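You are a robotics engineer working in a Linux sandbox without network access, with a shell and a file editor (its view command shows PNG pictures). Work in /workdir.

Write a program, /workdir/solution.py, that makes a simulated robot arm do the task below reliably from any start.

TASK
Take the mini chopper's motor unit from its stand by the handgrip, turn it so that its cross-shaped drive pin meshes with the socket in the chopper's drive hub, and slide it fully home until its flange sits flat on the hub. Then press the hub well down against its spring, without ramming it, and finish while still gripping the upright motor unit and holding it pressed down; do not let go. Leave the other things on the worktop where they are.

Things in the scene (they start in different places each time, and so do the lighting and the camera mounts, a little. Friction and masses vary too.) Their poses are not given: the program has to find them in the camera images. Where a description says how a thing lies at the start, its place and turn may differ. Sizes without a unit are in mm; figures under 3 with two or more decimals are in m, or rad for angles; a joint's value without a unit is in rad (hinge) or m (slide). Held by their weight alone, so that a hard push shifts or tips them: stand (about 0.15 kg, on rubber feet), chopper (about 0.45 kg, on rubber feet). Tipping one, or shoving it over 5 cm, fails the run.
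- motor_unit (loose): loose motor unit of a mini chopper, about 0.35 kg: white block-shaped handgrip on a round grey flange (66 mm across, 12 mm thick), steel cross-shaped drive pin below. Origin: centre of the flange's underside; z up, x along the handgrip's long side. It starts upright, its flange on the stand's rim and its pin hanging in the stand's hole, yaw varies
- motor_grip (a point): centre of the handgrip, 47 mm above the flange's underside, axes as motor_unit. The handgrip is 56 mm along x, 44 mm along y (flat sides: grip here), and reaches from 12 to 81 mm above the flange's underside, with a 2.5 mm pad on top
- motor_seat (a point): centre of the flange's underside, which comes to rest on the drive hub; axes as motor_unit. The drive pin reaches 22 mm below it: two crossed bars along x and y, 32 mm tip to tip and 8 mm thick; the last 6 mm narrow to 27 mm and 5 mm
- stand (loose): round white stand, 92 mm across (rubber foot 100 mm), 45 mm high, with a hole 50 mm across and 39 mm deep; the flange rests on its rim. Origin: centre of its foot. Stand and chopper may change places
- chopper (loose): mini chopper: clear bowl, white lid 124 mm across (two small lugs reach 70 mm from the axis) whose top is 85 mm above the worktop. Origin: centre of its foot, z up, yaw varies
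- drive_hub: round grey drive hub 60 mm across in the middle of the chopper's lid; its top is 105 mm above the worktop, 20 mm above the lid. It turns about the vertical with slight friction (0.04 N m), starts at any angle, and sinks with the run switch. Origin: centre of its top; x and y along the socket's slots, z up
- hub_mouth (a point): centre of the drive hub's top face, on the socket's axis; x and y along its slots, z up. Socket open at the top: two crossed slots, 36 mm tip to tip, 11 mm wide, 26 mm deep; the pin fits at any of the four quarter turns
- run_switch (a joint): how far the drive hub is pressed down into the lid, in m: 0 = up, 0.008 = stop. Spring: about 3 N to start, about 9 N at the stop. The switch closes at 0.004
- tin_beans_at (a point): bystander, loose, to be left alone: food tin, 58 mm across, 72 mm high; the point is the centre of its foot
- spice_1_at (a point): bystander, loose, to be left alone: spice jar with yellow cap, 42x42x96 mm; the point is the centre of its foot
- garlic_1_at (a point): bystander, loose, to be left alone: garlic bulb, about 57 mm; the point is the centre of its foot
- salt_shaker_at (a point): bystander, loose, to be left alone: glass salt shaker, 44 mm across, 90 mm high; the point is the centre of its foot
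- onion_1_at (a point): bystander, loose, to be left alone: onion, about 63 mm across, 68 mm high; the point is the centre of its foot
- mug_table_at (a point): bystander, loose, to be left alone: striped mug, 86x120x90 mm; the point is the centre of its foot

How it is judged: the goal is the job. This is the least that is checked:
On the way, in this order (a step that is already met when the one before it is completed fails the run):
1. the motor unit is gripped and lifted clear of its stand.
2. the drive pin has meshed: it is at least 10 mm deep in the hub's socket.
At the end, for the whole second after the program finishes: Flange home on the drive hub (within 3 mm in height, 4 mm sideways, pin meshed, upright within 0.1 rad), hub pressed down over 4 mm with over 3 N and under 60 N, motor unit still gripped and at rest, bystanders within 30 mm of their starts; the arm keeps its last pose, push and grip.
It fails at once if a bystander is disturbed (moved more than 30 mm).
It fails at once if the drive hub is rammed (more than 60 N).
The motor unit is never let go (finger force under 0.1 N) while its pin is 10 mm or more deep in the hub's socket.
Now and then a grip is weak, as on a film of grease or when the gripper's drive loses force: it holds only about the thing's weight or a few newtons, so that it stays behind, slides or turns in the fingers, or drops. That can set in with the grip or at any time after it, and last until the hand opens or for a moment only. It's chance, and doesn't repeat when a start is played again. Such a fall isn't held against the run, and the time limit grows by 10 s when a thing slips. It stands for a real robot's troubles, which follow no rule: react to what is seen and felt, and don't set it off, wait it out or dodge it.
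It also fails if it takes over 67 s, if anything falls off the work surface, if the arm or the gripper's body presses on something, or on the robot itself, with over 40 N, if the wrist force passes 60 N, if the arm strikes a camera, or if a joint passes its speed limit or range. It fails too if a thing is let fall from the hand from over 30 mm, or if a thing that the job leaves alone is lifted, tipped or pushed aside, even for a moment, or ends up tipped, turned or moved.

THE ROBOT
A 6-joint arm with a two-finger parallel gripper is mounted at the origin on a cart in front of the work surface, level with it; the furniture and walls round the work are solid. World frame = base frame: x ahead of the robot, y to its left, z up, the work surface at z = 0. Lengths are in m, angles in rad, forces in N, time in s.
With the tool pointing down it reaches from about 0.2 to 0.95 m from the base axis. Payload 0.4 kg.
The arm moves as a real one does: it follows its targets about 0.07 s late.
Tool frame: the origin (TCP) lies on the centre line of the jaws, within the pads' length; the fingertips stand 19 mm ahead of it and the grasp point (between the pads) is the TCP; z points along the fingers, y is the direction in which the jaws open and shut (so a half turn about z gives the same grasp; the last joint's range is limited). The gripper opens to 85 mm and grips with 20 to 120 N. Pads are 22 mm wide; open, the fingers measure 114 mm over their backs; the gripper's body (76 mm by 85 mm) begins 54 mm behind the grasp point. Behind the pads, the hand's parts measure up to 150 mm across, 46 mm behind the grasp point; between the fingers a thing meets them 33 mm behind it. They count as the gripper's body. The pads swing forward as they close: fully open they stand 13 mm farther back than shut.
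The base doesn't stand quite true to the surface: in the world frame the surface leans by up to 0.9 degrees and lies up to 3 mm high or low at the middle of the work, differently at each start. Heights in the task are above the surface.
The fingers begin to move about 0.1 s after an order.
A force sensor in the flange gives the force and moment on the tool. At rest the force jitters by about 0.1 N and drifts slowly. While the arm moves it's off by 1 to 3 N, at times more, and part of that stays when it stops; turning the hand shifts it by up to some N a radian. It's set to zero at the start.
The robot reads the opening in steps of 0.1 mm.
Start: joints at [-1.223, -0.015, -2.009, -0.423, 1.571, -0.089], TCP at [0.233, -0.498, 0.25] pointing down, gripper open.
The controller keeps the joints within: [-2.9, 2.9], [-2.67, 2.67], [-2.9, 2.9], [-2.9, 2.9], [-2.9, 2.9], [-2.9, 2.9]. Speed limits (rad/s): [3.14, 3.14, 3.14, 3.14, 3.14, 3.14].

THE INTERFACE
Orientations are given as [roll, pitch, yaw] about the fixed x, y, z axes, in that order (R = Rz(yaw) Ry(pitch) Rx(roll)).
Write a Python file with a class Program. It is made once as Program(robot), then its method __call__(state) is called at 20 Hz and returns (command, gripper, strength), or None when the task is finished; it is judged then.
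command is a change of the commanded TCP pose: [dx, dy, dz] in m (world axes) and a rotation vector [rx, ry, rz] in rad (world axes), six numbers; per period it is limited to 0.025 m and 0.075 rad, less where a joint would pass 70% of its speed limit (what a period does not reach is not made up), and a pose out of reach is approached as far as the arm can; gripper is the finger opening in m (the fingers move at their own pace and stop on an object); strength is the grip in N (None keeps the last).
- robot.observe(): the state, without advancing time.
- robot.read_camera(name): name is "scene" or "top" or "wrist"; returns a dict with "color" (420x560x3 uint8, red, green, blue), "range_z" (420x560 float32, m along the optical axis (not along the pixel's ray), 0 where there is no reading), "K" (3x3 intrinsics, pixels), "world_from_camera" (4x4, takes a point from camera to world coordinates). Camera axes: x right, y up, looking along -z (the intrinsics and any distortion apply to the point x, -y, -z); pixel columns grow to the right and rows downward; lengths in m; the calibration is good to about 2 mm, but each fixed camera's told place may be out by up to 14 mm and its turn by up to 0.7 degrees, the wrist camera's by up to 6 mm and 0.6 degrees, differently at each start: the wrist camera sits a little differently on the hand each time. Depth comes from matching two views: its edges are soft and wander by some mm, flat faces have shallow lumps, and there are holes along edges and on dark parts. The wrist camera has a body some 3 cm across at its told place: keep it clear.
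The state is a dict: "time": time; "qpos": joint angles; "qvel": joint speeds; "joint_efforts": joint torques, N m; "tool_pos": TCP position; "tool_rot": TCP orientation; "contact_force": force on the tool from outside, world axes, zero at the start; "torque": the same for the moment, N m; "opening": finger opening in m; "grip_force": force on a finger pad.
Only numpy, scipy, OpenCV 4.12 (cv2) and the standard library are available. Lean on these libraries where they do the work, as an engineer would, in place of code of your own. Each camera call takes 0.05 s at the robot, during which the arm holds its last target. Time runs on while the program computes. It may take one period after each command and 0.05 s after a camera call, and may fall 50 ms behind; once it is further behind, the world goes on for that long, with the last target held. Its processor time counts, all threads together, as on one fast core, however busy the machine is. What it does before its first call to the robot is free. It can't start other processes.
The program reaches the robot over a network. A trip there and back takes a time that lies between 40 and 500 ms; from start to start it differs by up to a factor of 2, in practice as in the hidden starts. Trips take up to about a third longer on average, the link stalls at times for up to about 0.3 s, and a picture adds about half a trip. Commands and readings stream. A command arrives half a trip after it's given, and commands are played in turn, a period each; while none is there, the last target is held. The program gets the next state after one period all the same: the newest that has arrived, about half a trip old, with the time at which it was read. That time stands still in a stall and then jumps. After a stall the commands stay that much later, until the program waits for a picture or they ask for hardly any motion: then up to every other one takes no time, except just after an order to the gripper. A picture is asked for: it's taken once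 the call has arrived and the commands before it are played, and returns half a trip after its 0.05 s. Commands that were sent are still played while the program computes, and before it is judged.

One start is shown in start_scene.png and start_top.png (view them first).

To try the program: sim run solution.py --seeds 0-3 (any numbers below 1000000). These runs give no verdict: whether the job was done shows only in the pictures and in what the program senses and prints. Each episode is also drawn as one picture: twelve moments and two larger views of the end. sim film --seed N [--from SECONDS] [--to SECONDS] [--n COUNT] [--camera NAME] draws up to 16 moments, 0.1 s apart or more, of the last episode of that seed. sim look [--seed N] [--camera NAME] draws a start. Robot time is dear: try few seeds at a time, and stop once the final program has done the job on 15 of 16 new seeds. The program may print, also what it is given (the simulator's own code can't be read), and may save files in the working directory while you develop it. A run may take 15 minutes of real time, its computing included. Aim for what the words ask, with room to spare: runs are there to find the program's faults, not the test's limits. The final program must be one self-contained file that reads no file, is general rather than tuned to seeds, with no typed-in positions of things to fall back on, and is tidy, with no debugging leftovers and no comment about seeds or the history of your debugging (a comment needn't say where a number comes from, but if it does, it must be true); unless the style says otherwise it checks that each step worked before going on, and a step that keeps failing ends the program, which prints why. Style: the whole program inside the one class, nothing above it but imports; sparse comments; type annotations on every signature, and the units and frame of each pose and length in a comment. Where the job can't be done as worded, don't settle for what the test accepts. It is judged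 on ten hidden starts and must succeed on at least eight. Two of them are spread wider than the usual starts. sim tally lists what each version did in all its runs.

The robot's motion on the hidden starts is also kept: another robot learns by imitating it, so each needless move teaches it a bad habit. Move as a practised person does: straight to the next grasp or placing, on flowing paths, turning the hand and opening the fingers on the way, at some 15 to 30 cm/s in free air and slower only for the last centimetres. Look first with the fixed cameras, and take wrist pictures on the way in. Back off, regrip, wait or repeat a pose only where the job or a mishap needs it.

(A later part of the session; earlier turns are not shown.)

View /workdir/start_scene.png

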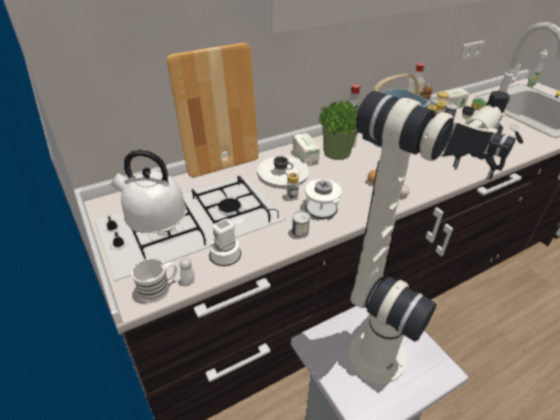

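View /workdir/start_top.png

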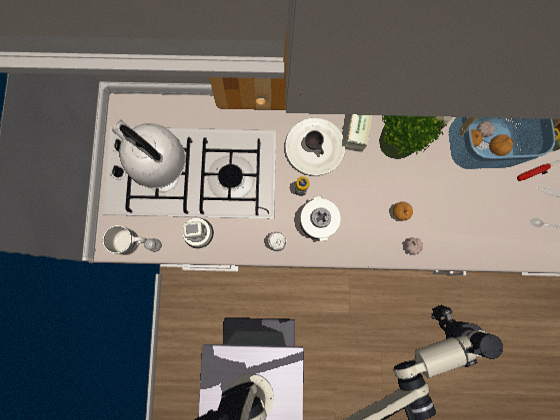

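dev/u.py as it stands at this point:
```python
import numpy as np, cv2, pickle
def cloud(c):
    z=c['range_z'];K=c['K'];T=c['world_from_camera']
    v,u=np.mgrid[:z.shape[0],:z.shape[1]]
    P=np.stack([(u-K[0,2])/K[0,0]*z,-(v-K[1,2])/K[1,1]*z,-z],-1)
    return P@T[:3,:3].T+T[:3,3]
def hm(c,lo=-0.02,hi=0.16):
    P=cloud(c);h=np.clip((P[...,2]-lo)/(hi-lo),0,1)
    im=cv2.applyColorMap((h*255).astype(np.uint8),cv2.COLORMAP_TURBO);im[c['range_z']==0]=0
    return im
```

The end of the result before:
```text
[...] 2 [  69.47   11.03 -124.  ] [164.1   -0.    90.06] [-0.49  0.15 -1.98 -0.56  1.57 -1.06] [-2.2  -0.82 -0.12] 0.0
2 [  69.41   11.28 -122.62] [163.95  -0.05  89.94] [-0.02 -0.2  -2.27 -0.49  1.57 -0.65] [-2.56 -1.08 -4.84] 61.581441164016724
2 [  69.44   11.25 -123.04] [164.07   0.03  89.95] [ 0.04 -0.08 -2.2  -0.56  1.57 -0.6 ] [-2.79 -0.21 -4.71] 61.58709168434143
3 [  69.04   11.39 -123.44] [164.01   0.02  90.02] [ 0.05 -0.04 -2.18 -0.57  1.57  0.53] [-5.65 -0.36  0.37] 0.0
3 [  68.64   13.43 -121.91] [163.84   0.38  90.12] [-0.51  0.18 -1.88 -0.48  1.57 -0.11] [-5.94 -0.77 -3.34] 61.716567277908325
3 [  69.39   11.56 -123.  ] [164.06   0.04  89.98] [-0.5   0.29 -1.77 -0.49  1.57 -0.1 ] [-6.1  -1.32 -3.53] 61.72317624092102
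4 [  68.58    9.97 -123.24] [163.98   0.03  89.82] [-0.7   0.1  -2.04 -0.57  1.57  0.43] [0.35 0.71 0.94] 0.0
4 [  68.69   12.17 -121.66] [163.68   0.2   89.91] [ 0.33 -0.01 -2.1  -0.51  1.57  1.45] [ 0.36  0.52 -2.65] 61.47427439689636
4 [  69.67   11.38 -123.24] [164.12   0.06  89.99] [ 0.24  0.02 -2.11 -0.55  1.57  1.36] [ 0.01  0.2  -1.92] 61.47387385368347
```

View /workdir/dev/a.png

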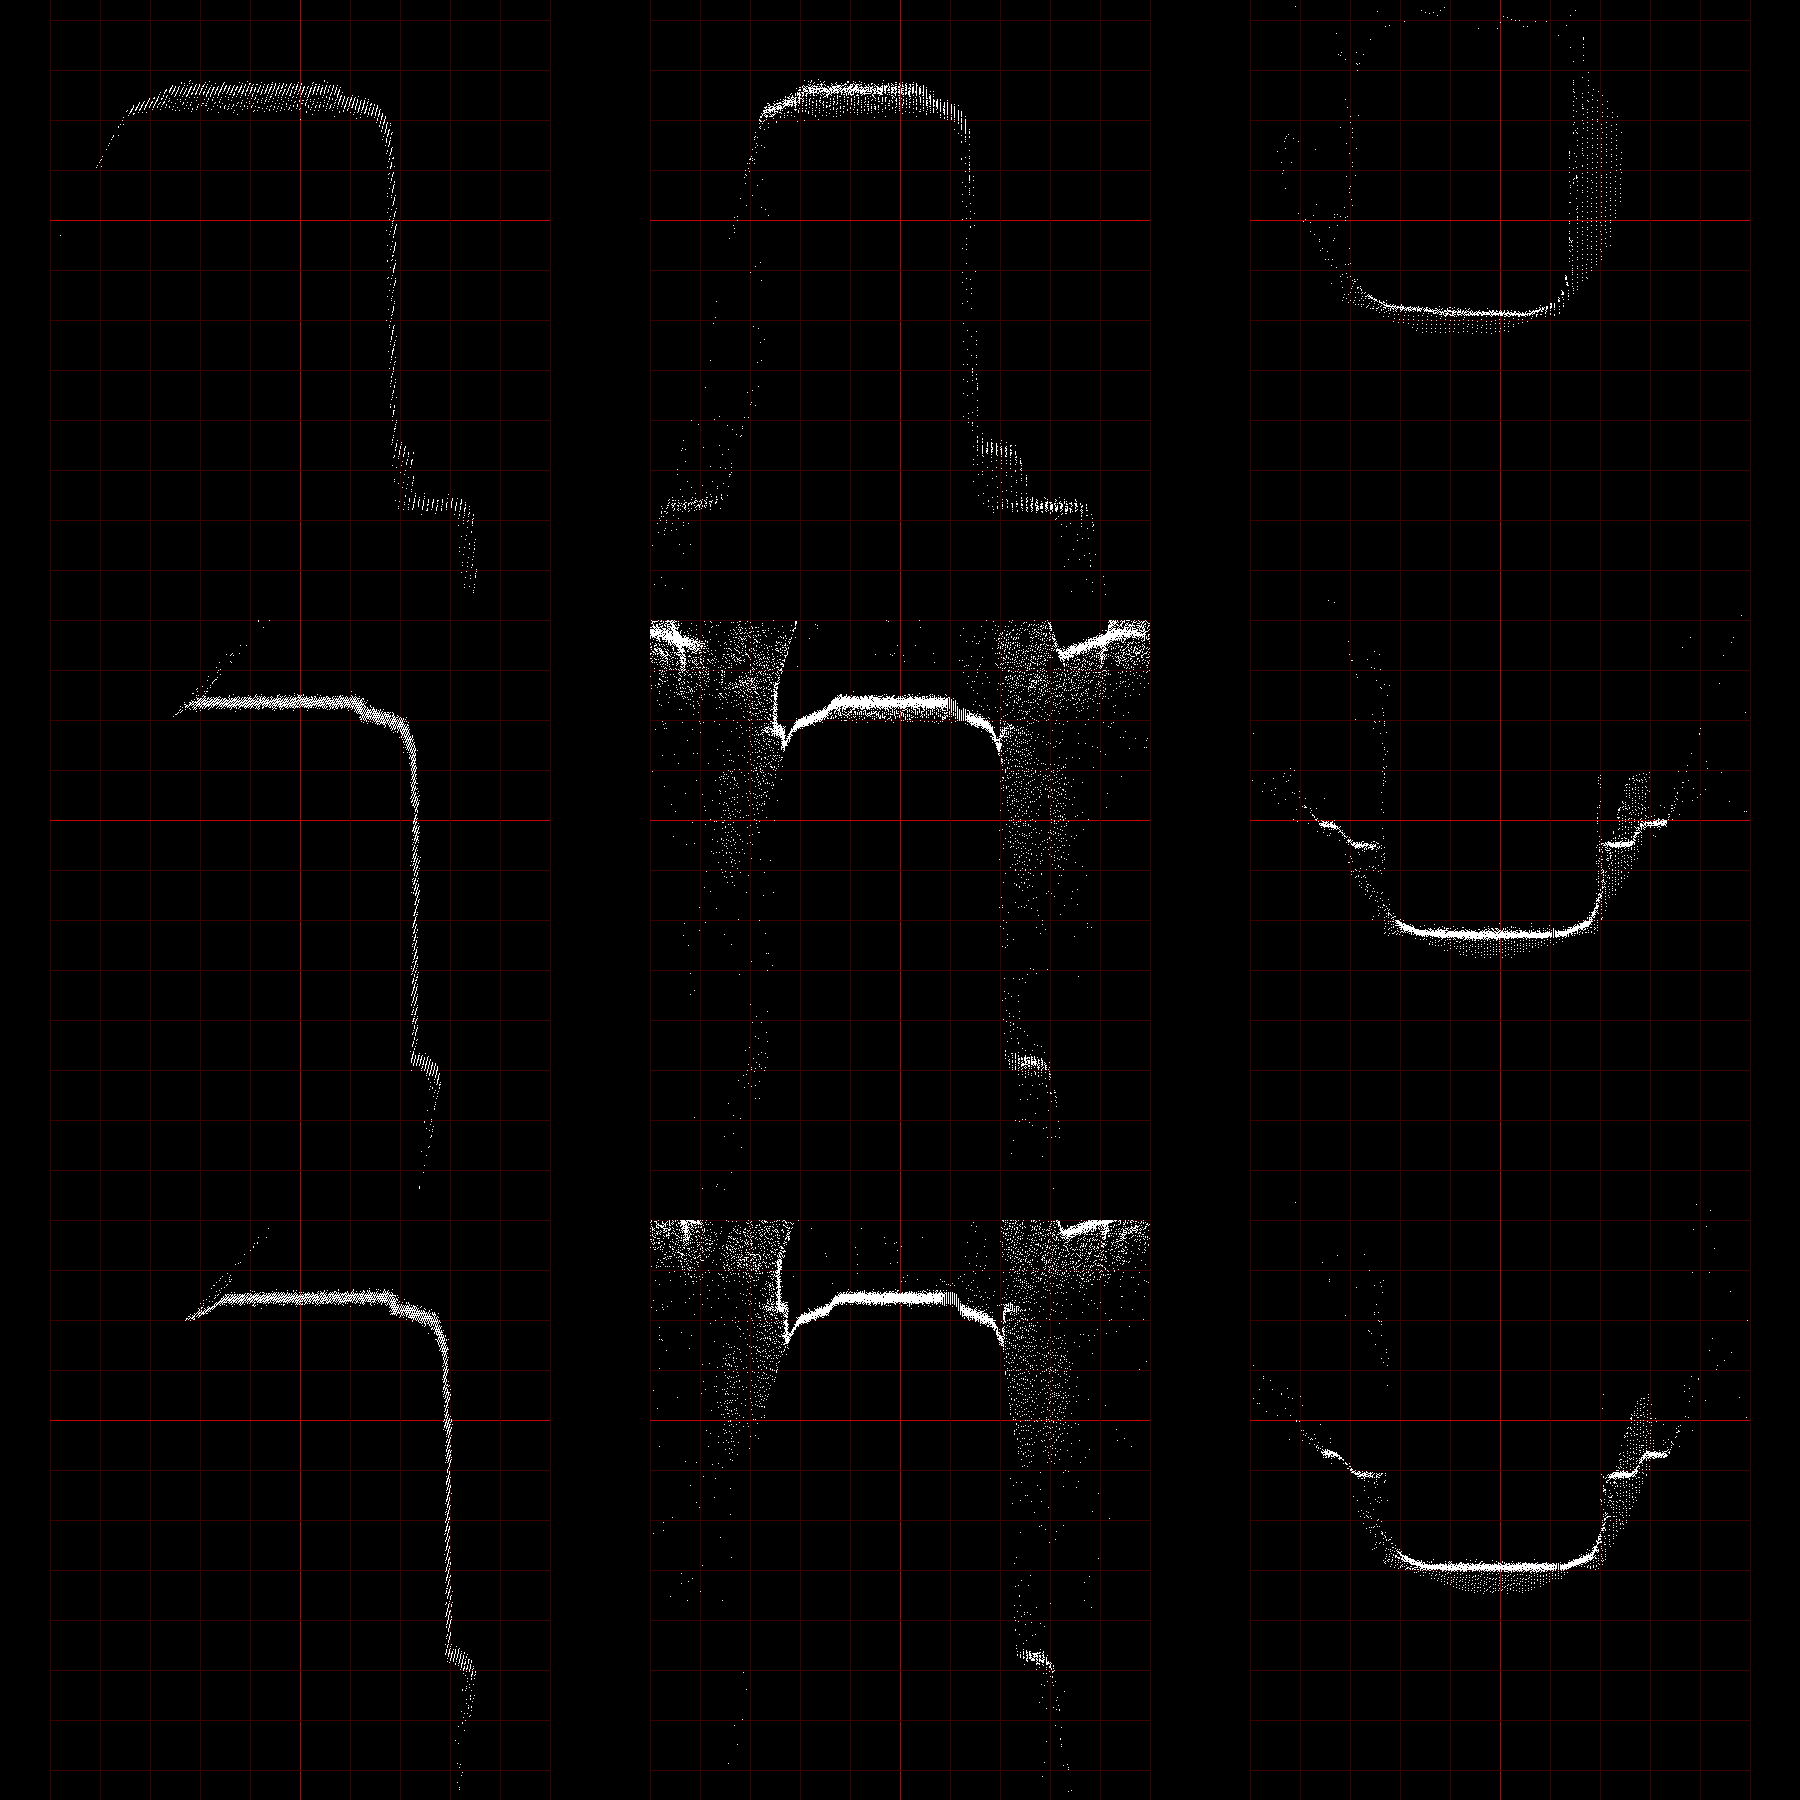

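```bash
cd /workdir/dev; cat > v5.py <<'E'
from u import *
import time
from scipy.spatial.transform import Rotation as R
from scipy.optimize import least_squares
np.set_printoptions(precision=2,suppress=True,linewidth=200)
def pose(s):
    T=np.eye(4);T[:3,:3]=R.from_euler('xyz',s['tool_rot']).as_matrix();T[:3,3]=s['tool_pos'];return T
M=None
def cal(c):
    T=c['world_from_camera']@np.linalg.inv(M)
    p=((cloud(c)-T[:3,3])@T[:3,:3])[c['range_z']>0]
    p=p[(abs(p[:,0])<.022)&(abs(abs(p[:,1])-.045)<.015)&(p[:,2]>-.045)&(p[:,2]<0)]
    mid=p[(p[:,2]>-.024)&(p[:,2]<-.006)]
    x=np.percentile(mid[:,0],85)
    inn=mid[(mid[:,0]<x-.004)]
    a,b=np.median(inn[inn[:,1]>0,1]),np.median(inn[inn[:,1]<0,1]);y=(a+b)/2
    out=abs(mid[:,1]-y)-(a-b)/2
    x=np.median(mid[(out>.0015)&(out<.005),0])
    out=abs(p[:,1]-y)-(a-b)/2
    l=p[(out>.001)&(out<.004)&(p[:,0]<x-.003)&(p[:,0]>x-.012)&(p[:,2]<-.022)]
    return np.array([x-.011,y,np.median(l[:,2]),a-b,np.std(l[:,2])])*1000,len(l)
def box(p,half,r):
    q=abs(p)-np.array(half)+r
    return np.linalg.norm(np.maximum(q,0),axis=-1)+np.minimum(q.max(-1),0)-r
def sdf(p,r=.007,px=.018,py=.013):
    g=box(p-[0,0,.043],[.028,.022,.038],r)
    pad=box(p-[0,0,.0795],[px,py,.004],.001)
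    f=box(np.c_[np.hypot(p[:,0],p[:,1]),p[:,2]-.006],[.033,.006],.001)
    return np.minimum(np.minimum(g,pad),f)
def fit(P,T,free=False):
    for tol in (.008,.003):
        q=(P-T[:3,3])@T[:3,:3];q=q[abs(sdf(q))<tol];q=q[::len(q)//1500+1]
        c=np.array([0,0,.047])
        def f(x): return sdf(R.from_rotvec(x[3:6]).inv().apply(q-c-x[:3])+c,*x[6:])*1000
        r=least_squares(f,np.r_[np.zeros(6),[.007,.018,.013] if free else []],loss='cauchy',f_scale=.5,x_scale=[1]*3+[20]*3+[1]*3*free,max_nfev=15)
        D=np.eye(4);D[:3,:3]=R.from_rotvec(r.x[3:6]).as_matrix();D[:3,3]=c+r.x[:3]-D[:3,:3]@c;T=T@D
    return T,np.median(abs(r.fun)),r.x[6:]*1000
if __name__=='__main__':
  for k in range(6):
    d=pickle.load(open(f'../data/cap{k}.pkl','rb'))
    if M is None:M=np.linalg.inv(pose(d['s']))@d['wrist']['world_from_camera']
    print(cal(d['wrist']))
  for k in range(5):
    log,pics=pickle.load(open(f'../data/pro{k}.pkl','rb'))
    e,n=cal(pics[1]);print(e,n)
    for c in pics[2:]:
        T=c['world_from_camera']@np.linalg.inv(M)
        p=((cloud(c)-T[:3,3])@T[:3,:3])[c['range_z']>0]-np.r_[e[:2]/1000,0]
        p=p[(np.linalg.norm(p,axis=1)<.08)&(p[:,2]>-.032)&((abs(p[:,1])<.021)|(p[:,2]>.022))]
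        T0=np.diag([1.,-1,-1,1]);T0[2,3]=.056
        for fr in (0,1):
            t=time.time();Tm,res,sh=fit(p,T0,fr)
            print('   ',Tm[:3,3]*1000,(Tm@[0,0,.056,1])[:3]*1000,R.from_matrix(T0[:3,:3]@Tm[:3,:3]).as_rotvec(degrees=True),round(res,3),sh,round(time.time()-t,3))
  d=pickle.load(open(f'../data/cap1.pkl','rb'));P=cloud(d['top']).reshape(-1,3)
  print('arm top',np.percentile(P[(np.hypot(P[:,0]-.233,P[:,1]+.498)<.05),2],[50,90,99]))
  P=cloud(d['scene']).reshape(-1,3);q=P[(P[:,0]>.6)&(P[:,0]<.9)&(P[:,1]<-.1)&(P[:,1]>-.5)&(P[:,2]>.45)];print('cab',np.percentile(q,[1,5,50],axis=0))
E
python3 v5.py
```

```text
(array([ -2.28,  -5.  , -33.21,  85.16,   1.23]), 141)
(array([ -3.24,   0.98, -33.76,  85.74,   1.17]), 123)
(array([  0.4 ,  -0.77, -34.44,  85.5 ,   1.09]), 127)
(array([ -4.58,  -0.35, -30.57,  85.81,   1.13]), 116)
(array([  1.04,  -0.98, -27.27,  85.4 ,   2.23]), 78)
(array([  4.29,   0.49, -29.28,  85.37,   1.03]), 54)
[ -4.57  -0.28 -30.29  85.52   1.06] 117
    [ 1.01 -0.18 59.14] [ 0.63 -0.39  3.14] [-0.22 -0.39  1.23] 0.427 [] 0.094
    [ 1.19 -0.08 58.87] [0.91 0.   2.87] [ 0.08 -0.29  0.64] 0.31 [ 9.16 17.31 12.74] 0.121
    [ 1.15 -0.61 59.19] [ 0.71 -0.44  3.19] [ 0.18 -0.45  0.71] 0.407 [] 0.098
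    [ 1.28 -0.52 58.89] [ 0.95 -0.09  2.89] [ 0.44 -0.35  0.49] 0.324 [ 9.2  17.39 12.6 ] 0.153
[ -2.29  -5.03 -33.16  84.79   1.25] 136
    [ 1.69 -0.8  59.46] [ 1.54 -0.79  3.46] [ 0.01 -0.15  0.65] 0.412 [] 0.077
    [ 1.82 -1.03 59.17] [ 1.85 -0.13  3.18] [0.92 0.03 0.32] 0.345 [ 9.35 17.41 12.88] 0.137
    [ 1.6  -0.7  59.42] [ 1.57 -0.71  3.42] [-0.01 -0.03  0.27] 0.429 [] 0.118
    [ 1.86 -0.81 59.14] [ 1.85 -0.17  3.15] [ 0.66 -0.02 -0.05] 0.321 [ 9.33 17.68 12.33] 0.133
[  0.34  -0.74 -34.11  85.19   1.22] 114
    [ 1.68 -0.26 59.07] [ 1.16 -0.37  3.07] [-0.11 -0.53  0.01] 0.403 [] 0.109
    [ 1.87 -0.45 58.79] [ 1.36 -0.06  2.8 ] [ 0.4  -0.52  0.06] 0.306 [ 9.1  17.78 12.68] 0.133
    [ 1.7  -0.21 59.11] [ 1.12 -0.39  3.12] [-0.18 -0.6   0.5 ] 0.411 [] 0.09
    [ 1.9  -0.05 58.86] [ 1.34 -0.09  2.87] [-0.04 -0.57  0.13] 0.324 [ 8.98 17.75 12.83] 0.123
[ -3.31   0.99 -33.69  85.33   1.22] 119
    [-3.15 -0.88 60.8 ] [-2.14 -0.63  4.81] [0.26 1.03 0.55] 0.422 [] 0.086
    [-2.91 -0.95 60.56] [-1.89 -0.21  4.58] [0.77 1.04 0.06] 0.326 [ 9.19 17.79 12.75] 0.131
    [-3.16 -0.87 60.86] [-2.12 -0.54  4.87] [0.34 1.06 0.4 ] 0.419 [] 0.103
    [-3.   -0.98 60.63] [-1.91 -0.22  4.64] [0.78 1.11 0.16] 0.331 [ 9.11 17.47 12.83] 0.133
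[  1.11  -0.92 -26.91  85.11   0.97] 70
    [-5.11 -0.04 59.95] [-4.29 -0.13  3.96] [-0.09  0.84  0.17] 0.413 [] 0.096
    [-4.94 -0.09 59.7 ] [-4.04 -0.1   3.71] [-0.01  0.92  0.07] 0.313 [ 9.08 17.68 12.91] 0.109
    [-5.06 -0.15 59.97] [-4.25 -0.59  3.97] [-0.45  0.83  0.47] 0.39 [] 0.07
    [-4.91 -0.12 59.73] [-4.05 -0.09  3.74] [0.04 0.88 0.41] 0.321 [ 8.98 17.57 12.85] 0.105
arm top [0.45 0.49 0.5 ]
cab [[ 0.66 -0.49  0.57]
 [ 0.67 -0.46  0.58]
 [ 0.67 -0.24  0.61]]
```

```bash
cd /workdir; cat > solution.py <<'E'
from collections.abc import Callable, Generator, Sequence

import cv2
import numpy as np
from scipy.interpolate import BSpline
from scipy.optimize import least_squares
from scipy.spatial.transform import Rotation


class Program:
    """Moves the chopper's motor unit from its stand onto the drive hub and holds it pressed down.

    Lengths are in m, angles in rad, forces in N, times in s. A pose is a 4x4 matrix. Poses and
    points are in the world frame unless a comment names another. Steps that move the arm are
    generators that yield one command per period.
    """

    Array = np.ndarray
    Steps = Generator[np.ndarray, None, object]

    class Failure(Exception):
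        """The job can't go on; the message says why."""

    PERIOD = 0.05
    TRIES = 4
    DOWN = np.diag([1.0, -1.0, -1.0, 1.0])  # tool pointing down at yaw 0
    UP = np.array([0.0, 0.0, 1.0])

    # Motor frame, along z from the flange's underside.
    MOTOR_TOP = 0.0835
    GRIP_HEIGHT = 0.054  # a deep grip: the palm is just clear of the motor's top
    PIN = 0.022
    # Heights above the worktop.
    STAND_TOP = 0.045
    LID_TOP = 0.085
    HUB_TOP = 0.105

    STROKE = 0.008  # travel of the hub to its stop
    PRESS = 14.0  # force on the hub, a little over the spring's at the stop
    STIFFNESS = 6000.0  # N/m, of the arm, upright
    STRENGTH = 80.0
    OPEN = 0.072
    VIEW_BACK = 0.050  # hub ahead of the held motor, along tool x, so that the camera sees both
    VIEW_CLEAR = 0.028  # pin tip above the hub for that picture
    CELL = 0.004  # side of a height map cell
    MAP_ORIGIN = np.array([0.0, -1.0])  # x, y of the height map's corner

    def __init__(self, robot: object) -> None:
        self.robot = robot
        self.state: dict = {}
        self.target = np.eye(4)  # commanded tool pose
        self.opening = 0.085
        self.mount = np.eye(4)  # told camera pose, tool frame
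        self.mount_error = np.zeros(3)  # tool frame
        self.heights = np.zeros((250, 500), np.float32)  # above the worktop
        self.script = self.job()

    def __call__(self, state: dict) -> tuple[np.ndarray, float, float] | None:
        self.state = state
        try:
            return next(self.script), self.opening, self.STRENGTH
        except StopIteration:
            return None
        except self.Failure as reason:
            print(f"Giving up: {reason}")
            return None

    # ---- The job ----

    def job(self) -> Steps:
        motor, hub = self.survey()
        self.calibrate()
        for attempt in range(self.TRIES):
            seen = yield from self.approach(motor, hub)
            if attempt == 0:
                hub[:3, 3] += seen[:3, 3] - motor[:3, 3]  # the top camera's error is common to both
            motor = seen
            if (yield from self.grasp(motor)) and (yield from self.carry(hub)):
                if (yield from self.install(hub)):
                    return
            print("The motor unit is not in the hand.")
            raise self.Failure("lost")
        raise self.Failure("the motor unit slipped out of the hand every time")

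    def approach(self, motor: Array, hub: Array) -> Steps:
        """Brings the open hand over the upright motor and returns its pose as seen from there."""
        view = self.pose(motor[:3, 3] + (self.MOTOR_TOP + 0.06) * self.UP, self.grasp_yaw(motor, hub)) @ self.DOWN
        self.opening = self.OPEN
        level = max(self.target[2, 3], view[2, 3])
        yield from self.glide([np.r_[view[:2, 3], level]], view, 0.28)
        points, _ = self.look()
        seen = self.find_upright_motor(points, motor)
        if seen is None:
            raise self.Failure("the wrist camera doesn't find the motor unit")
        return seen

    def grasp_yaw(self, motor: Array, hub: Array) -> float:
        """Of the two ways to grip the flat sides, the one with the least turning and detour."""
        def cost(yaw: float) -> float:
            view = self.hub_view(hub, yaw)
            path = np.linalg.norm(view[:2, 3] - motor[:2, 3])
            last = self.yaw(view)
            twist = max(abs(yaw - self.bearing(motor)), abs(last - self.bearing(view)))
            return abs(yaw - self.yaw(self.target)) + abs(last - yaw) + 25 * path + 100 * max(0.0, twist - 2.5)

        bearing = self.bearing(motor)
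        return min((bearing + self.wrap(self.yaw(motor) + turn - bearing) for turn in (0, np.pi)), key=cost)

    def hub_view(self, hub: Array, yaw: float) -> Array:
        """Tool pose for the picture of hub and held motor, at the meshing yaw nearest to yaw."""
        view = self.pose(hub[:3, 3], yaw + self.wrap(self.yaw(hub) - yaw, np.pi / 2))
        return view @ self.pose([-self.VIEW_BACK, 0, self.GRIP_HEIGHT + self.PIN + self.VIEW_CLEAR]) @ self.DOWN

    def grasp(self, motor: Array) -> Steps:
        """Comes down on the handgrip and closes; returns whether the fingers hold it."""
        grips = [motor @ self.pose([0, 0, self.GRIP_HEIGHT], turn) @ self.DOWN for turn in (0, np.pi)]
        grip = max(grips, key=lambda pose: pose[:3, 0] @ self.target[:3, 0])
        yield from self.glide([grip[:3, 3] - 0.065 * grip[:3, 2]], grip, 0.17)
        return (yield from self.close())

    def close(self) -> Steps:
        self.opening = 0.0
        for _ in range(60):
            yield np.zeros(6)
            if self.state["opening"] < 0.06 and self.state["grip_force"] > 0.5 or self.empty():
                break
        return not self.empty()

    def empty(self) -> bool:
        return self.state["opening"] < 0.036

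    def carry(self, hub: Array) -> Steps:
        """Lifts the motor out and takes it beside the hub; returns whether it came along."""
        start = self.target[:3, 3]
        view = self.hub_view(hub, self.yaw(self.target))
        level = max(view[2, 3], self.tallest_between(start, view[:3, 3]) + 0.03 + self.PIN + self.GRIP_HEIGHT)
        corners = [start + 0.03 * self.UP, np.r_[start[:2], level], np.r_[view[:2, 3], level]]
        return (yield from self.glide(corners, view, 0.25, abort=self.empty))

    def install(self, hub: Array) -> Steps:
        """Meshes the pin and presses the hub; returns False if the motor leaves the hand."""
        for _ in range(self.TRIES):
            points, eye = self.look()
            held = self.find_held_motor(points, eye)
            if held is None:
                return False
            seen = self.find_hub(points, eye, hub)
            if seen is None:
                raise self.Failure("the wrist camera doesn't find the drive hub")
            hub[:] = seen
            seats = [hub @ self.pose([0, 0, 0], turn * np.pi / 2) @ np.linalg.inv(held) for turn in range(4)]
            seat = min(seats, key=lambda pose: abs(self.yaw(pose) - self.yaw(self.target)))
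            hanging = self.rest()["contact_force"][2]
            if (yield from self.insert(seat, hub[:3, 2], hanging)) and (yield from self.press(hub, hanging)):
                return True
            if self.empty():
                return False
            print("The pin didn't go home; looking again.")
            view = self.hub_view(hub, self.yaw(self.target))
            view[2, 3] += held[2, 3] - self.GRIP_HEIGHT
            yield from self.glide([np.r_[self.target[:2, 3], view[2, 3]]], view, 0.12)
        raise self.Failure("the drive pin doesn't mesh with the socket")

    def insert(self, seat: Array, axis: Array, hanging: float) -> Steps:
        """Slides the pin home along the hub's axis and on through the hub's stroke.

        seat is the tool pose with the flange on the unpressed hub, and heights are measured from
        it. hanging is the upward force reading with the motor in free air. Returns False on a jam.
        """
        height, speed = self.PIN + 0.007, 0.03
        entry = self.shifted(seat, height * axis)
        corner = entry[:3, 3] + (self.VIEW_CLEAR - 0.007) * axis
        if not (yield from self.glide([corner], entry, 0.12, end_speed=speed, abort=self.empty)):
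            return False
        sink = self.STROKE + self.PRESS / self.STIFFNESS
        floor, touched = -sink, False
        for _ in range(160):
            felt = self.state["contact_force"][2] - hanging
            actual = (self.state["tool_pos"] - seat[:3, 3]) @ axis
            if self.empty() or felt > 5.0 and 0.010 < actual < self.PIN + 0.005:
                return False
            if felt > 5.0 and not touched and actual <= 0.010:
                floor, touched = max(floor, actual - sink + 0.002), True
            if height - floor < 1e-4:
                return True
            # Readings come late: never get further ahead of them than the hub can give way.
            limit = max(floor, actual - sink)
            speed = np.clip(6.0 * (height - limit), 0.0, min(0.03, speed + 0.01))
            height -= speed * self.PERIOD
            yield self.command(self.shifted(seat, height * axis))
        return False

    def press(self, hub: Array, hanging: float) -> Steps:
        """Trims the push until it is right, and checks by eye that the flange is home and down."""
        for _ in range(10):
            points, eye = self.look(sync=False)
            held = self.find_held_motor(points, eye)
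            if held is None:
                return False
            motor = np.linalg.inv(hub) @ eye @ held  # hub frame
            felt = self.rest()["contact_force"][2] - hanging
            down = motor[2, 3] < -0.75 * self.STROKE
            if felt > 0.75 * self.PRESS and not down and motor[2, 3] > 0:
                return False
            if 0.75 * self.PRESS < felt < 1.7 * self.PRESS and down:
                print(f"Done: hub pressed {-1000 * motor[2, 3]:.1f} mm with {felt:.0f} N.")
                return True
            step = (self.PRESS - felt) / self.STIFFNESS + max(0.0, motor[2, 3] + self.STROKE)
            yield from self.glide([], self.shifted(self.target, -np.clip(step, -0.002, 0.004) * hub[:3, 2]), 0.02)
        return False

    # ---- Motion ----

    def command(self, pose: Array) -> Array:
        turn = Rotation.from_matrix(pose[:3, :3] @ self.target[:3, :3].T).as_rotvec()
        change = np.r_[pose[:3, 3] - self.target[:3, 3], turn]
        self.target = pose
        return change

    def glide(self, corners: Sequence[Array], goal: Array, speed: float, end_speed: float = 0.0,
              abort: Callable[[], bool] | None = None) -> Steps:
        """One smooth move to goal, rounding the corner points; returns False if aborted."""
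        knots = [self.target[:3, 3]]
        for point in [*corners, goal[:3, 3]]:
            leg = point - knots[-1]
            length = np.linalg.norm(leg)
            if length > 0.25:
                knots += [knots[-1] + leg * 0.1 / length, point - leg * 0.1 / length]
            knots.append(point)
        degree = min(2, len(knots) - 1)
        spacing = np.r_[[0] * degree, np.linspace(0, 1, len(knots) - degree + 1), [1] * degree]
        path = BSpline(spacing, np.array(knots), degree)(np.linspace(0, 1, 300))
        along = np.r_[0, np.cumsum(np.linalg.norm(np.diff(path, axis=0), axis=1))]

        first, last = self.attitude(self.target), self.attitude(goal)
        ramp = 0.25 + speed
        duration = max(along[-1] / speed, np.linalg.norm(last - first) / 1.1) + ramp
        count = int(np.ceil(duration / self.PERIOD))
        times = (np.arange(count) + 0.5) * duration / count
        rise, fall = self.ease(times / ramp), self.ease((duration - times) / ramp)
        pace = rise * (fall + (1 - fall) * end_speed / speed)
        for share, turned in zip(np.cumsum(pace) / pace.sum(), np.cumsum(rise * fall) / (rise * fall).sum()):
            if abort and abort():
                return False
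            *lean, yaw = first + (last - first) * turned
            pose = self.pose([np.interp(share * along[-1], along, path[:, i]) for i in range(3)], yaw) @ self.DOWN
            pose[:3, :3] = Rotation.from_rotvec([*lean, 0]).as_matrix() @ pose[:3, :3]
            yield self.command(pose)
        return True

    def rest(self) -> dict:
        self.state = self.robot.observe()
        return self.state

    # ---- Seeing ----

    def survey(self) -> tuple[Array, Array]:
        """Maps the worktop with the top camera; returns rough poses of the motor and the hub."""
        points = self.cloud(self.robot.read_camera("top"))
        reach = np.hypot(points[:, 0], points[:, 1])
        points = points[(points[:, 0] > 0.3) & (reach < 0.95) & (points[:, 2] > -0.05) & (points[:, 2] < 0.4)]
        points[:, 2] = self.above(points, self.fit_level(points[points[:, 2] < 0.05][::5]))
        np.maximum.at(self.heights, tuple(self.cell(points).T), points[:, 2])
        radii = np.hypot(*np.mgrid[-22:23, -22:23]) * self.CELL

        def share(inner: float, outer: float, low: float, high: float) -> np.ndarray:
            ring = ((radii >= inner) & (radii <= outer)).astype(np.float32)
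            band = ((self.heights > low) & (self.heights < high)).astype(np.float32)
            return cv2.filter2D(band, -1, ring / ring.sum())

        def peak(score: np.ndarray, name: str) -> np.ndarray:
            score = cv2.GaussianBlur(score, (0, 0), 1)
            if score.max() < 0.35:
                raise self.Failure(f"the top camera doesn't find the {name}")
            return (np.array(np.unravel_index(score.argmax(), score.shape)) + 0.5) * self.CELL + self.MAP_ORIGIN

        motor = peak(share(0, 0.022, 0.113, 0.142) * (1 - share(0.044, 0.056, 0.085, 1)), "motor unit")
        hub = peak(share(0.036, 0.056, 0.073, 0.097) * share(0.016, 0.027, 0.093, 0.118)
                   * (1 - share(0.072, 0.084, 0.06, 1)), "chopper")
        top = points[(np.linalg.norm(points[:, :2] - motor, axis=1) < 0.045) & (points[:, 2] > 0.113), :2]
        near = points[(np.linalg.norm(points[:, :2] - hub, axis=1) < 0.04) & (points[:, 2] > 0.096), :2]
        hub = near.mean(axis=0)
        offset = (points[:, :2] - hub) @ [1, 1j]
        ring = (abs(offset) > 0.006) & (abs(offset) < 0.02)
        dips = points[ring, 2].mean() - points[ring, 2]
        slots = np.angle(dips @ np.exp(4j * np.angle(offset[ring]))) / 4
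        return self.pose([*top.mean(axis=0), self.STAND_TOP], self.long_axis(top)), self.pose([*hub, self.HUB_TOP], slots)

    def calibrate(self) -> None:
        """Finds the wrist camera's offset from where it sees the fully open pads, the arm at rest."""
        picture = self.robot.read_camera("wrist")
        self.target = self.tool_pose(self.rest())
        self.mount = np.linalg.inv(self.target) @ picture["world_from_camera"]
        points = self.local(self.cloud(picture), self.target)
        x, y, z = points[(abs(points[:, 0]) < 0.022) & (abs(abs(points[:, 1]) - 0.045) < 0.015)
                         & (abs(points[:, 2] + 0.022) < 0.022)].T  # tool frame
        pad = abs(z + 0.015) < 0.009
        inner = pad & (x < np.percentile(x[pad], 85) - 0.004)
        left, right = np.median(y[inner & (y > 0)]), np.median(y[inner & (y < 0)])
        behind = abs(y - (left + right) / 2) - (left - right) / 2
        side = np.median(x[pad & (behind > 0.0015) & (behind < 0.005)])
        heel = np.median(z[(abs(behind - 0.0025) < 0.0015) & (abs(x - side + 0.0075) < 0.0045) & (z < -0.022)])
        # An open pad's side is at x = 0.011 and its rear end at z = -0.0315.
        error = np.array([side - 0.011, (left + right) / 2, heel + 0.0315])
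        self.mount_error = np.where(abs(error) < 0.009, error, 0.0)

    def look(self, sync: bool = True) -> tuple[Array, Array]:
        """Takes a wrist picture; returns its points and the tool pose at which it was taken."""
        picture = self.robot.read_camera("wrist")
        tool = picture["world_from_camera"] @ np.linalg.inv(self.mount)
        if sync:
            self.target = self.tool_pose(self.rest())
        return self.cloud(picture) - tool[:3, :3] @ self.mount_error, tool

    def find_upright_motor(self, points: Array, guess: Array) -> Array | None:
        near = points[np.linalg.norm(points[:, :2] - guess[:2, 3], axis=1) < 0.075]
        top = near[abs(near[:, 2] - guess[2, 3] - self.MOTOR_TOP) < 0.016]
        if len(top) < 300:
            return None
        centre = np.median(top, axis=0)
        top = top[(np.linalg.norm(top - centre, axis=1) < 0.04) & (top[:, 2] > centre[2] - 0.005)]
        start = self.pose([*top[:, :2].mean(axis=0), centre[2] - self.MOTOR_TOP + 0.001], self.long_axis(top[:, :2]))
        motor, support = self.fit_motor(near, start, range(6))
        return motor if support > 1000 else None

    def find_held_motor(self, points: Array, tool: Array) -> Array | None:
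        """Pose of the gripped motor in the tool frame: it can slide and turn in the pads' plane."""
        points = self.local(points, tool)
        points = points[(np.linalg.norm(points, axis=1) < 0.11) & (points[:, 2] > -0.036)
                        & ((abs(points[:, 1]) < 0.021) | (points[:, 2] > 0.022))]
        top = points[(abs(points[:, 0]) < 0.012) & (abs(points[:, 1]) < 0.012), 2]
        if self.empty() or len(top) < 100:
            return None
        start = self.pose([0, 0, np.median(top) + self.MOTOR_TOP]) @ self.DOWN
        held, support = self.fit_motor(points, start, (0, 2, 4))
        return held if support > 1500 else None

    def fit_motor(self, points: Array, pose: Array, free: Sequence[int]) -> tuple[Array, int]:
        """Fits the motor's shape to points, varying the free ones of its x, y, z, rx, ry, rz.

        Returns the pose, in the points' frame, and the number of points that lie on the shape.
        """
        pivot = self.pose([0, 0, 0.047])

        def change(values: np.ndarray) -> np.ndarray:
            six = np.zeros(6)
            six[list(free)] = values
            step = self.pose(six[:3])
            step[:3, :3] = Rotation.from_rotvec(30 * six[3:]).as_matrix()
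            return pivot @ step @ np.linalg.inv(pivot)

        for gate in (0.012, 0.003):
            near = self.local(points, pose)
            near = near[abs(self.motor_distance(near)) < gate]
            if len(near) < 30:
                return pose, 0
            near = near[::len(near) // 700 + 1]
            fit = least_squares(lambda values: 1000 * self.motor_distance(self.local(near, change(values / 1000))),
                                np.zeros(len(free)), loss="cauchy", f_scale=200 * gate, max_nfev=12, xtol=1e-3)
            pose = pose @ change(fit.x / 1000)
        return pose, int((abs(self.motor_distance(self.local(points, pose))) < 0.0015).sum())

    def motor_distance(self, points: Array) -> Array:
        """Signed distance of points (motor frame) from handgrip, top pad and flange."""
        grip = self.box_distance(points - [0, 0, 0.043], [0.028, 0.022, 0.038], 0.009)
        pad = self.box_distance(points - [0, 0, 0.0795], [0.0175, 0.013, 0.004], 0.001)
        section = np.c_[np.hypot(points[:, 0], points[:, 1]), points[:, 2] - 0.006]
        return np.minimum(np.minimum(grip, pad), self.box_distance(section, [0.033, 0.006], 0.001))

    def find_hub(self, points: Array, tool: Array, guess: Array) -> Array | None:
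        """Pose of the hub's mouth, from the lid's plane and the outline of the hub's top face."""
        radius = np.linalg.norm(points[:, :2] - guess[:2, 3], axis=1)
        rise = points[:, 2] - guess[2, 3]
        lid = points[(radius > 0.035) & (radius < 0.06) & (abs(rise + 0.02) < 0.018)]
        if len(lid) < 300:
            return None
        plane = self.fit_level(lid)
        points = points[(radius < 0.065) & (rise > -0.06)]
        rise = self.above(points, plane)
        face = abs(rise - (self.HUB_TOP - self.LID_TOP)) < 0.003
        if face.sum() < 300:
            return None
        plane[2] += np.median(rise[face])
        rise = self.above(points, plane)

        # Where each ray crosses the plane of the top face, and whether it ends there or goes deeper.
        eye = (tool @ self.mount)[:3, 3] - tool[:3, :3] @ self.mount_error
        altitude = self.above(eye[None], plane)
        crossing = (eye + (points - eye) * (altitude / (altitude - rise))[:, None])[:, :2]
        centre = points[face, :2].mean(axis=0)
        keep = (rise < 0.003) & (np.linalg.norm(crossing - centre, axis=1) < 0.04)
        crossing, solid = crossing[keep] @ [1, 1j], np.clip(1.5 + rise[keep] / 0.006, 0, 1)

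        def misfit(values: np.ndarray) -> np.ndarray:
            turned = (crossing - (values[0] + 1j * values[1])) * np.exp(-1j * values[2])
            folded = np.sort(abs(np.c_[turned.real, turned.imag]), axis=1)
            inside = np.minimum(0.03 - abs(turned), (folded - [0.0055, 0.018]).max(axis=1))
            return 0.5 + 0.5 * np.tanh((inside + values[3]) / 0.001) - solid

        start = min(([*centre, yaw, 0.0] for yaw in np.arange(9) * np.pi / 18), key=lambda v: (misfit(v) ** 2).sum())
        fit = least_squares(misfit, start, x_scale=[0.001, 0.001, 0.05, 0.001], max_nfev=20, ftol=1e-4)
        if np.mean(abs(fit.fun) > 0.5) > 0.06:
            return None
        hub = self.pose([*fit.x[:2], plane @ [*fit.x[:2], 1]], fit.x[2])
        hub[:3, :3] = Rotation.from_rotvec([plane[1], -plane[0], 0]).as_matrix() @ hub[:3, :3]
        return hub

    def tallest_between(self, start: Array, end: Array) -> float:
        """Height of the tallest thing in the motor's way, its own place at start left out."""
        lane = np.zeros(self.heights.shape, np.uint8)
        first, last = (tuple(int(i) for i in self.cell(point)[::-1]) for point in (start, end))
        cv2.line(lane, first, last, 1, int(0.11 / self.CELL))
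        cv2.circle(lane, first, int(0.055 / self.CELL), 0, -1)
        return float(cv2.medianBlur(self.heights, 3)[lane > 0].max(initial=0.0))

    # ---- Geometry ----

    def cell(self, points: Array) -> Array:
        index = ((points[..., :2] - self.MAP_ORIGIN) / self.CELL).astype(int)
        return np.clip(index, 0, np.array(self.heights.shape) - 1)

    def attitude(self, tool: Array) -> Array:
        """The tool's lean from straight down (x and y of a rotation vector) and its yaw."""
        return np.r_[self.lean(-tool[:3, 2])[:2], self.yaw(tool)]

    def yaw(self, pose: Array) -> float:
        """Heading of the x axis, lean taken out, within half a turn of the pose's bearing."""
        x, y, _ = Rotation.from_rotvec(-self.lean(pose[:3, 2] * np.sign(pose[2, 2]))).apply(pose[:3, 0])
        return self.bearing(pose) + self.wrap(np.arctan2(y, x) - self.bearing(pose))

    @staticmethod
    def lean(axis: Array) -> Array:
        """Rotation vector that takes the vertical to a unit axis."""
        return np.array([-axis[1], axis[0], 0.0]) / np.sinc(np.arccos(np.clip(axis[2], -1, 1)) / np.pi)

    @staticmethod
    def cloud(picture: dict) -> Array:
        rows, columns = np.nonzero(picture["range_z"])
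        depth, k, camera = picture["range_z"][rows, columns], picture["K"], picture["world_from_camera"]
        rays = np.c_[(columns - k[0, 2]) / k[0, 0], (k[1, 2] - rows) / k[1, 1], -np.ones(len(rows))]
        return rays * depth[:, None] @ camera[:3, :3].T + camera[:3, 3]

    @staticmethod
    def fit_level(points: Array) -> Array:
        """The nearly level plane z = a x + b y + c that holds most of the points, as [a, b, c]."""
        counts, edges = np.histogram(points[:, 2], np.arange(points[:, 2].min(), points[:, 2].max() + 0.004, 0.004))
        plane = np.array([0, 0, edges[counts.argmax()] + 0.002])
        basis = np.c_[points[:, :2], np.ones(len(points))]
        for gate in (0.012, 0.008, 0.005, 0.003, 0.002):
            close = abs(basis @ plane - points[:, 2]) < gate
            plane = np.linalg.lstsq(basis[close], points[close, 2], rcond=None)[0]
        return plane

    @staticmethod
    def above(points: Array, plane: Array) -> Array:
        return points[:, 2] - points[:, :2] @ plane[:2] - plane[2]

    @staticmethod
    def long_axis(points: Array) -> float:
        x, y = np.linalg.eigh(np.cov(points.T))[1][:, 1]
        return float(np.arctan2(y, x))

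    @staticmethod
    def box_distance(points: Array, half: Sequence[float], rounding: float) -> Array:
        excess = abs(points) - half + rounding
        return np.linalg.norm(np.maximum(excess, 0), axis=1) + np.minimum(excess.max(axis=1), 0) - rounding

    @staticmethod
    def pose(position: Sequence[float], yaw: float = 0.0) -> Array:
        pose = np.eye(4)
        pose[:2, :2] = [[np.cos(yaw), -np.sin(yaw)], [np.sin(yaw), np.cos(yaw)]]
        pose[:3, 3] = position
        return pose

    @staticmethod
    def tool_pose(state: dict) -> Array:
        pose = np.eye(4)
        pose[:3, :3] = Rotation.from_euler("xyz", state["tool_rot"]).as_matrix()
        pose[:3, 3] = state["tool_pos"]
        return pose

    @staticmethod
    def shifted(pose: Array, offset: Array) -> Array:
        moved = pose.copy()
        moved[:3, 3] += offset
        return moved

    @staticmethod
    def local(points: Array, frame: Array) -> Array:
        return (points - frame[:3, 3]) @ frame[:3, :3]

    @staticmethod
    def bearing(pose: Array) -> float:
        return float(np.arctan2(pose[1, 3], pose[0, 3]))

    @staticmethod
    def wrap(angle: float, period: float = 2 * np.pi) -> float:
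        return (angle + period / 2) % period - period / 2

    @staticmethod
    def ease(share: Array) -> Array:
        share = np.clip(share, 0, 1)
        return share * share * (3 - 2 * share)
E
cd dev; cat > t1.py <<'E'
import sys,time;sys.path.insert(0,'..')
from solution import *
import pickle
np.set_printoptions(precision=2,suppress=True,linewidth=200)
class Fake:
    def __init__(s,q):s.q=q
    def read_camera(s,n):s.c=s.q.pop(0);return s.c
    def observe(s):return s.c['s']
caps=[pickle.load(open(f'../data/cap{k}.pkl','rb')) for k in range(6)]
for k,ck in enumerate((3,0,2,1,4)):
    log,pics=pickle.load(open(f'../data/pro{k}.pkl','rb'))
    w=caps[ck]['wrist'];w['s']=caps[ck]['s']
    p=Program(Fake([pics[0],w]+pics[1:]))
    t=time.time();m,h=p.survey();t1=time.time()-t;p.calibrate()
    pts,eye=p.look();t=time.time();ms=p.find_upright_motor(pts,m);t2=time.time()-t
    print(k,p.mount_error*1000,'motor',ms[:3,3]*1000,ms[:3,2]*57.3,np.degrees(p.wrap(p.yaw(ms)-p.yaw(m),np.pi)),p.fit_motor(pts,ms,range(6))[1])
    h[:3,3]+=ms[:3,3]-m[:3,3]
    t=time.time();pts,eye=p.look();t5=time.time()-t;t=time.time();held=p.find_held_motor(pts,eye);t3=time.time()-t;t=time.time();hs=p.find_hub(pts,eye,h);t4=time.time()-t
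    print('   held',held[:3,3]*1000,held[:3,2]*57.3,'hub',(hs-h)[:3,3]*1000,hs[:3,2]*57.3,'yawerr',np.degrees(p.wrap(p.yaw(hs)-p.yaw(h),np.pi/2)),np.array([t1,t2,t3,t4,t5]))
E
python3 t1.py
```

```text
0 [-4.6  -0.35  0.92] motor [492.9   81.74  44.51] [-0.49 -0.43 57.3 ] 2.707133334449926 5657
   held [ 1.19  0.   58.05] [ -0.3   0.  -57.3] hub [-0.35 -0.09 -2.9 ] [-0.32 -0.6  57.3 ] yawerr 0.15227376143313276 [0.66 0.14 0.05 0.05 0.11]
1 [-2.28 -5.   -1.71] motor [ 605.45 -388.73   43.77] [ 0.58 -0.23 57.3 ] -5.144018806987211 5574
   held [ 1.83  0.   60.93] [ -0.02   0.   -57.3 ] hub [-5.36  0.54  1.77] [ 1.01  0.06 57.29] yawerr -1.3631010589709331 [0.29 0.13 0.05 0.07 0.03]
2 [ 0.39 -0.76 -2.94] motor [ 542.75 -222.19   40.78] [-0.92 -0.25 57.29] 3.5649024916787946 5691
   held [ 1.88  0.   61.81] [ -0.62   0.   -57.3 ] hub [-7.56  2.45  0.81] [-0.35 -0.56 57.3 ] yawerr 2.4886626995249688 [0.28 0.12 0.05 0.06 0.01]
3 [-3.2   0.98 -2.3 ] motor [496.98  80.03  47.51] [-0.01 -1.68 57.28] 4.754294998869957 5775
   held [-3.16  0.   62.86] [  1.18   0.   -57.29] hub [ 1.12 -2.45 -2.82] [ 0.03 -1.18 57.29] yawerr -2.662918556762075 [0.24 0.13 0.05 0.05 0.1 ]
4 [ 1.09 -0.97  4.2 ] motor [ 475.77 -328.71   48.41] [ 0.84  0.1  57.29] 0.9664018737814306 5623
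   held [-4.94  0.   55.44] [  0.98   0.   -57.29] hub [-9.75  3.19 -1.21] [ 0.82 -0.25 57.29] yawerr -1.7657774551884147 [0.47 0.14 0.06 0.06 0.05]
```

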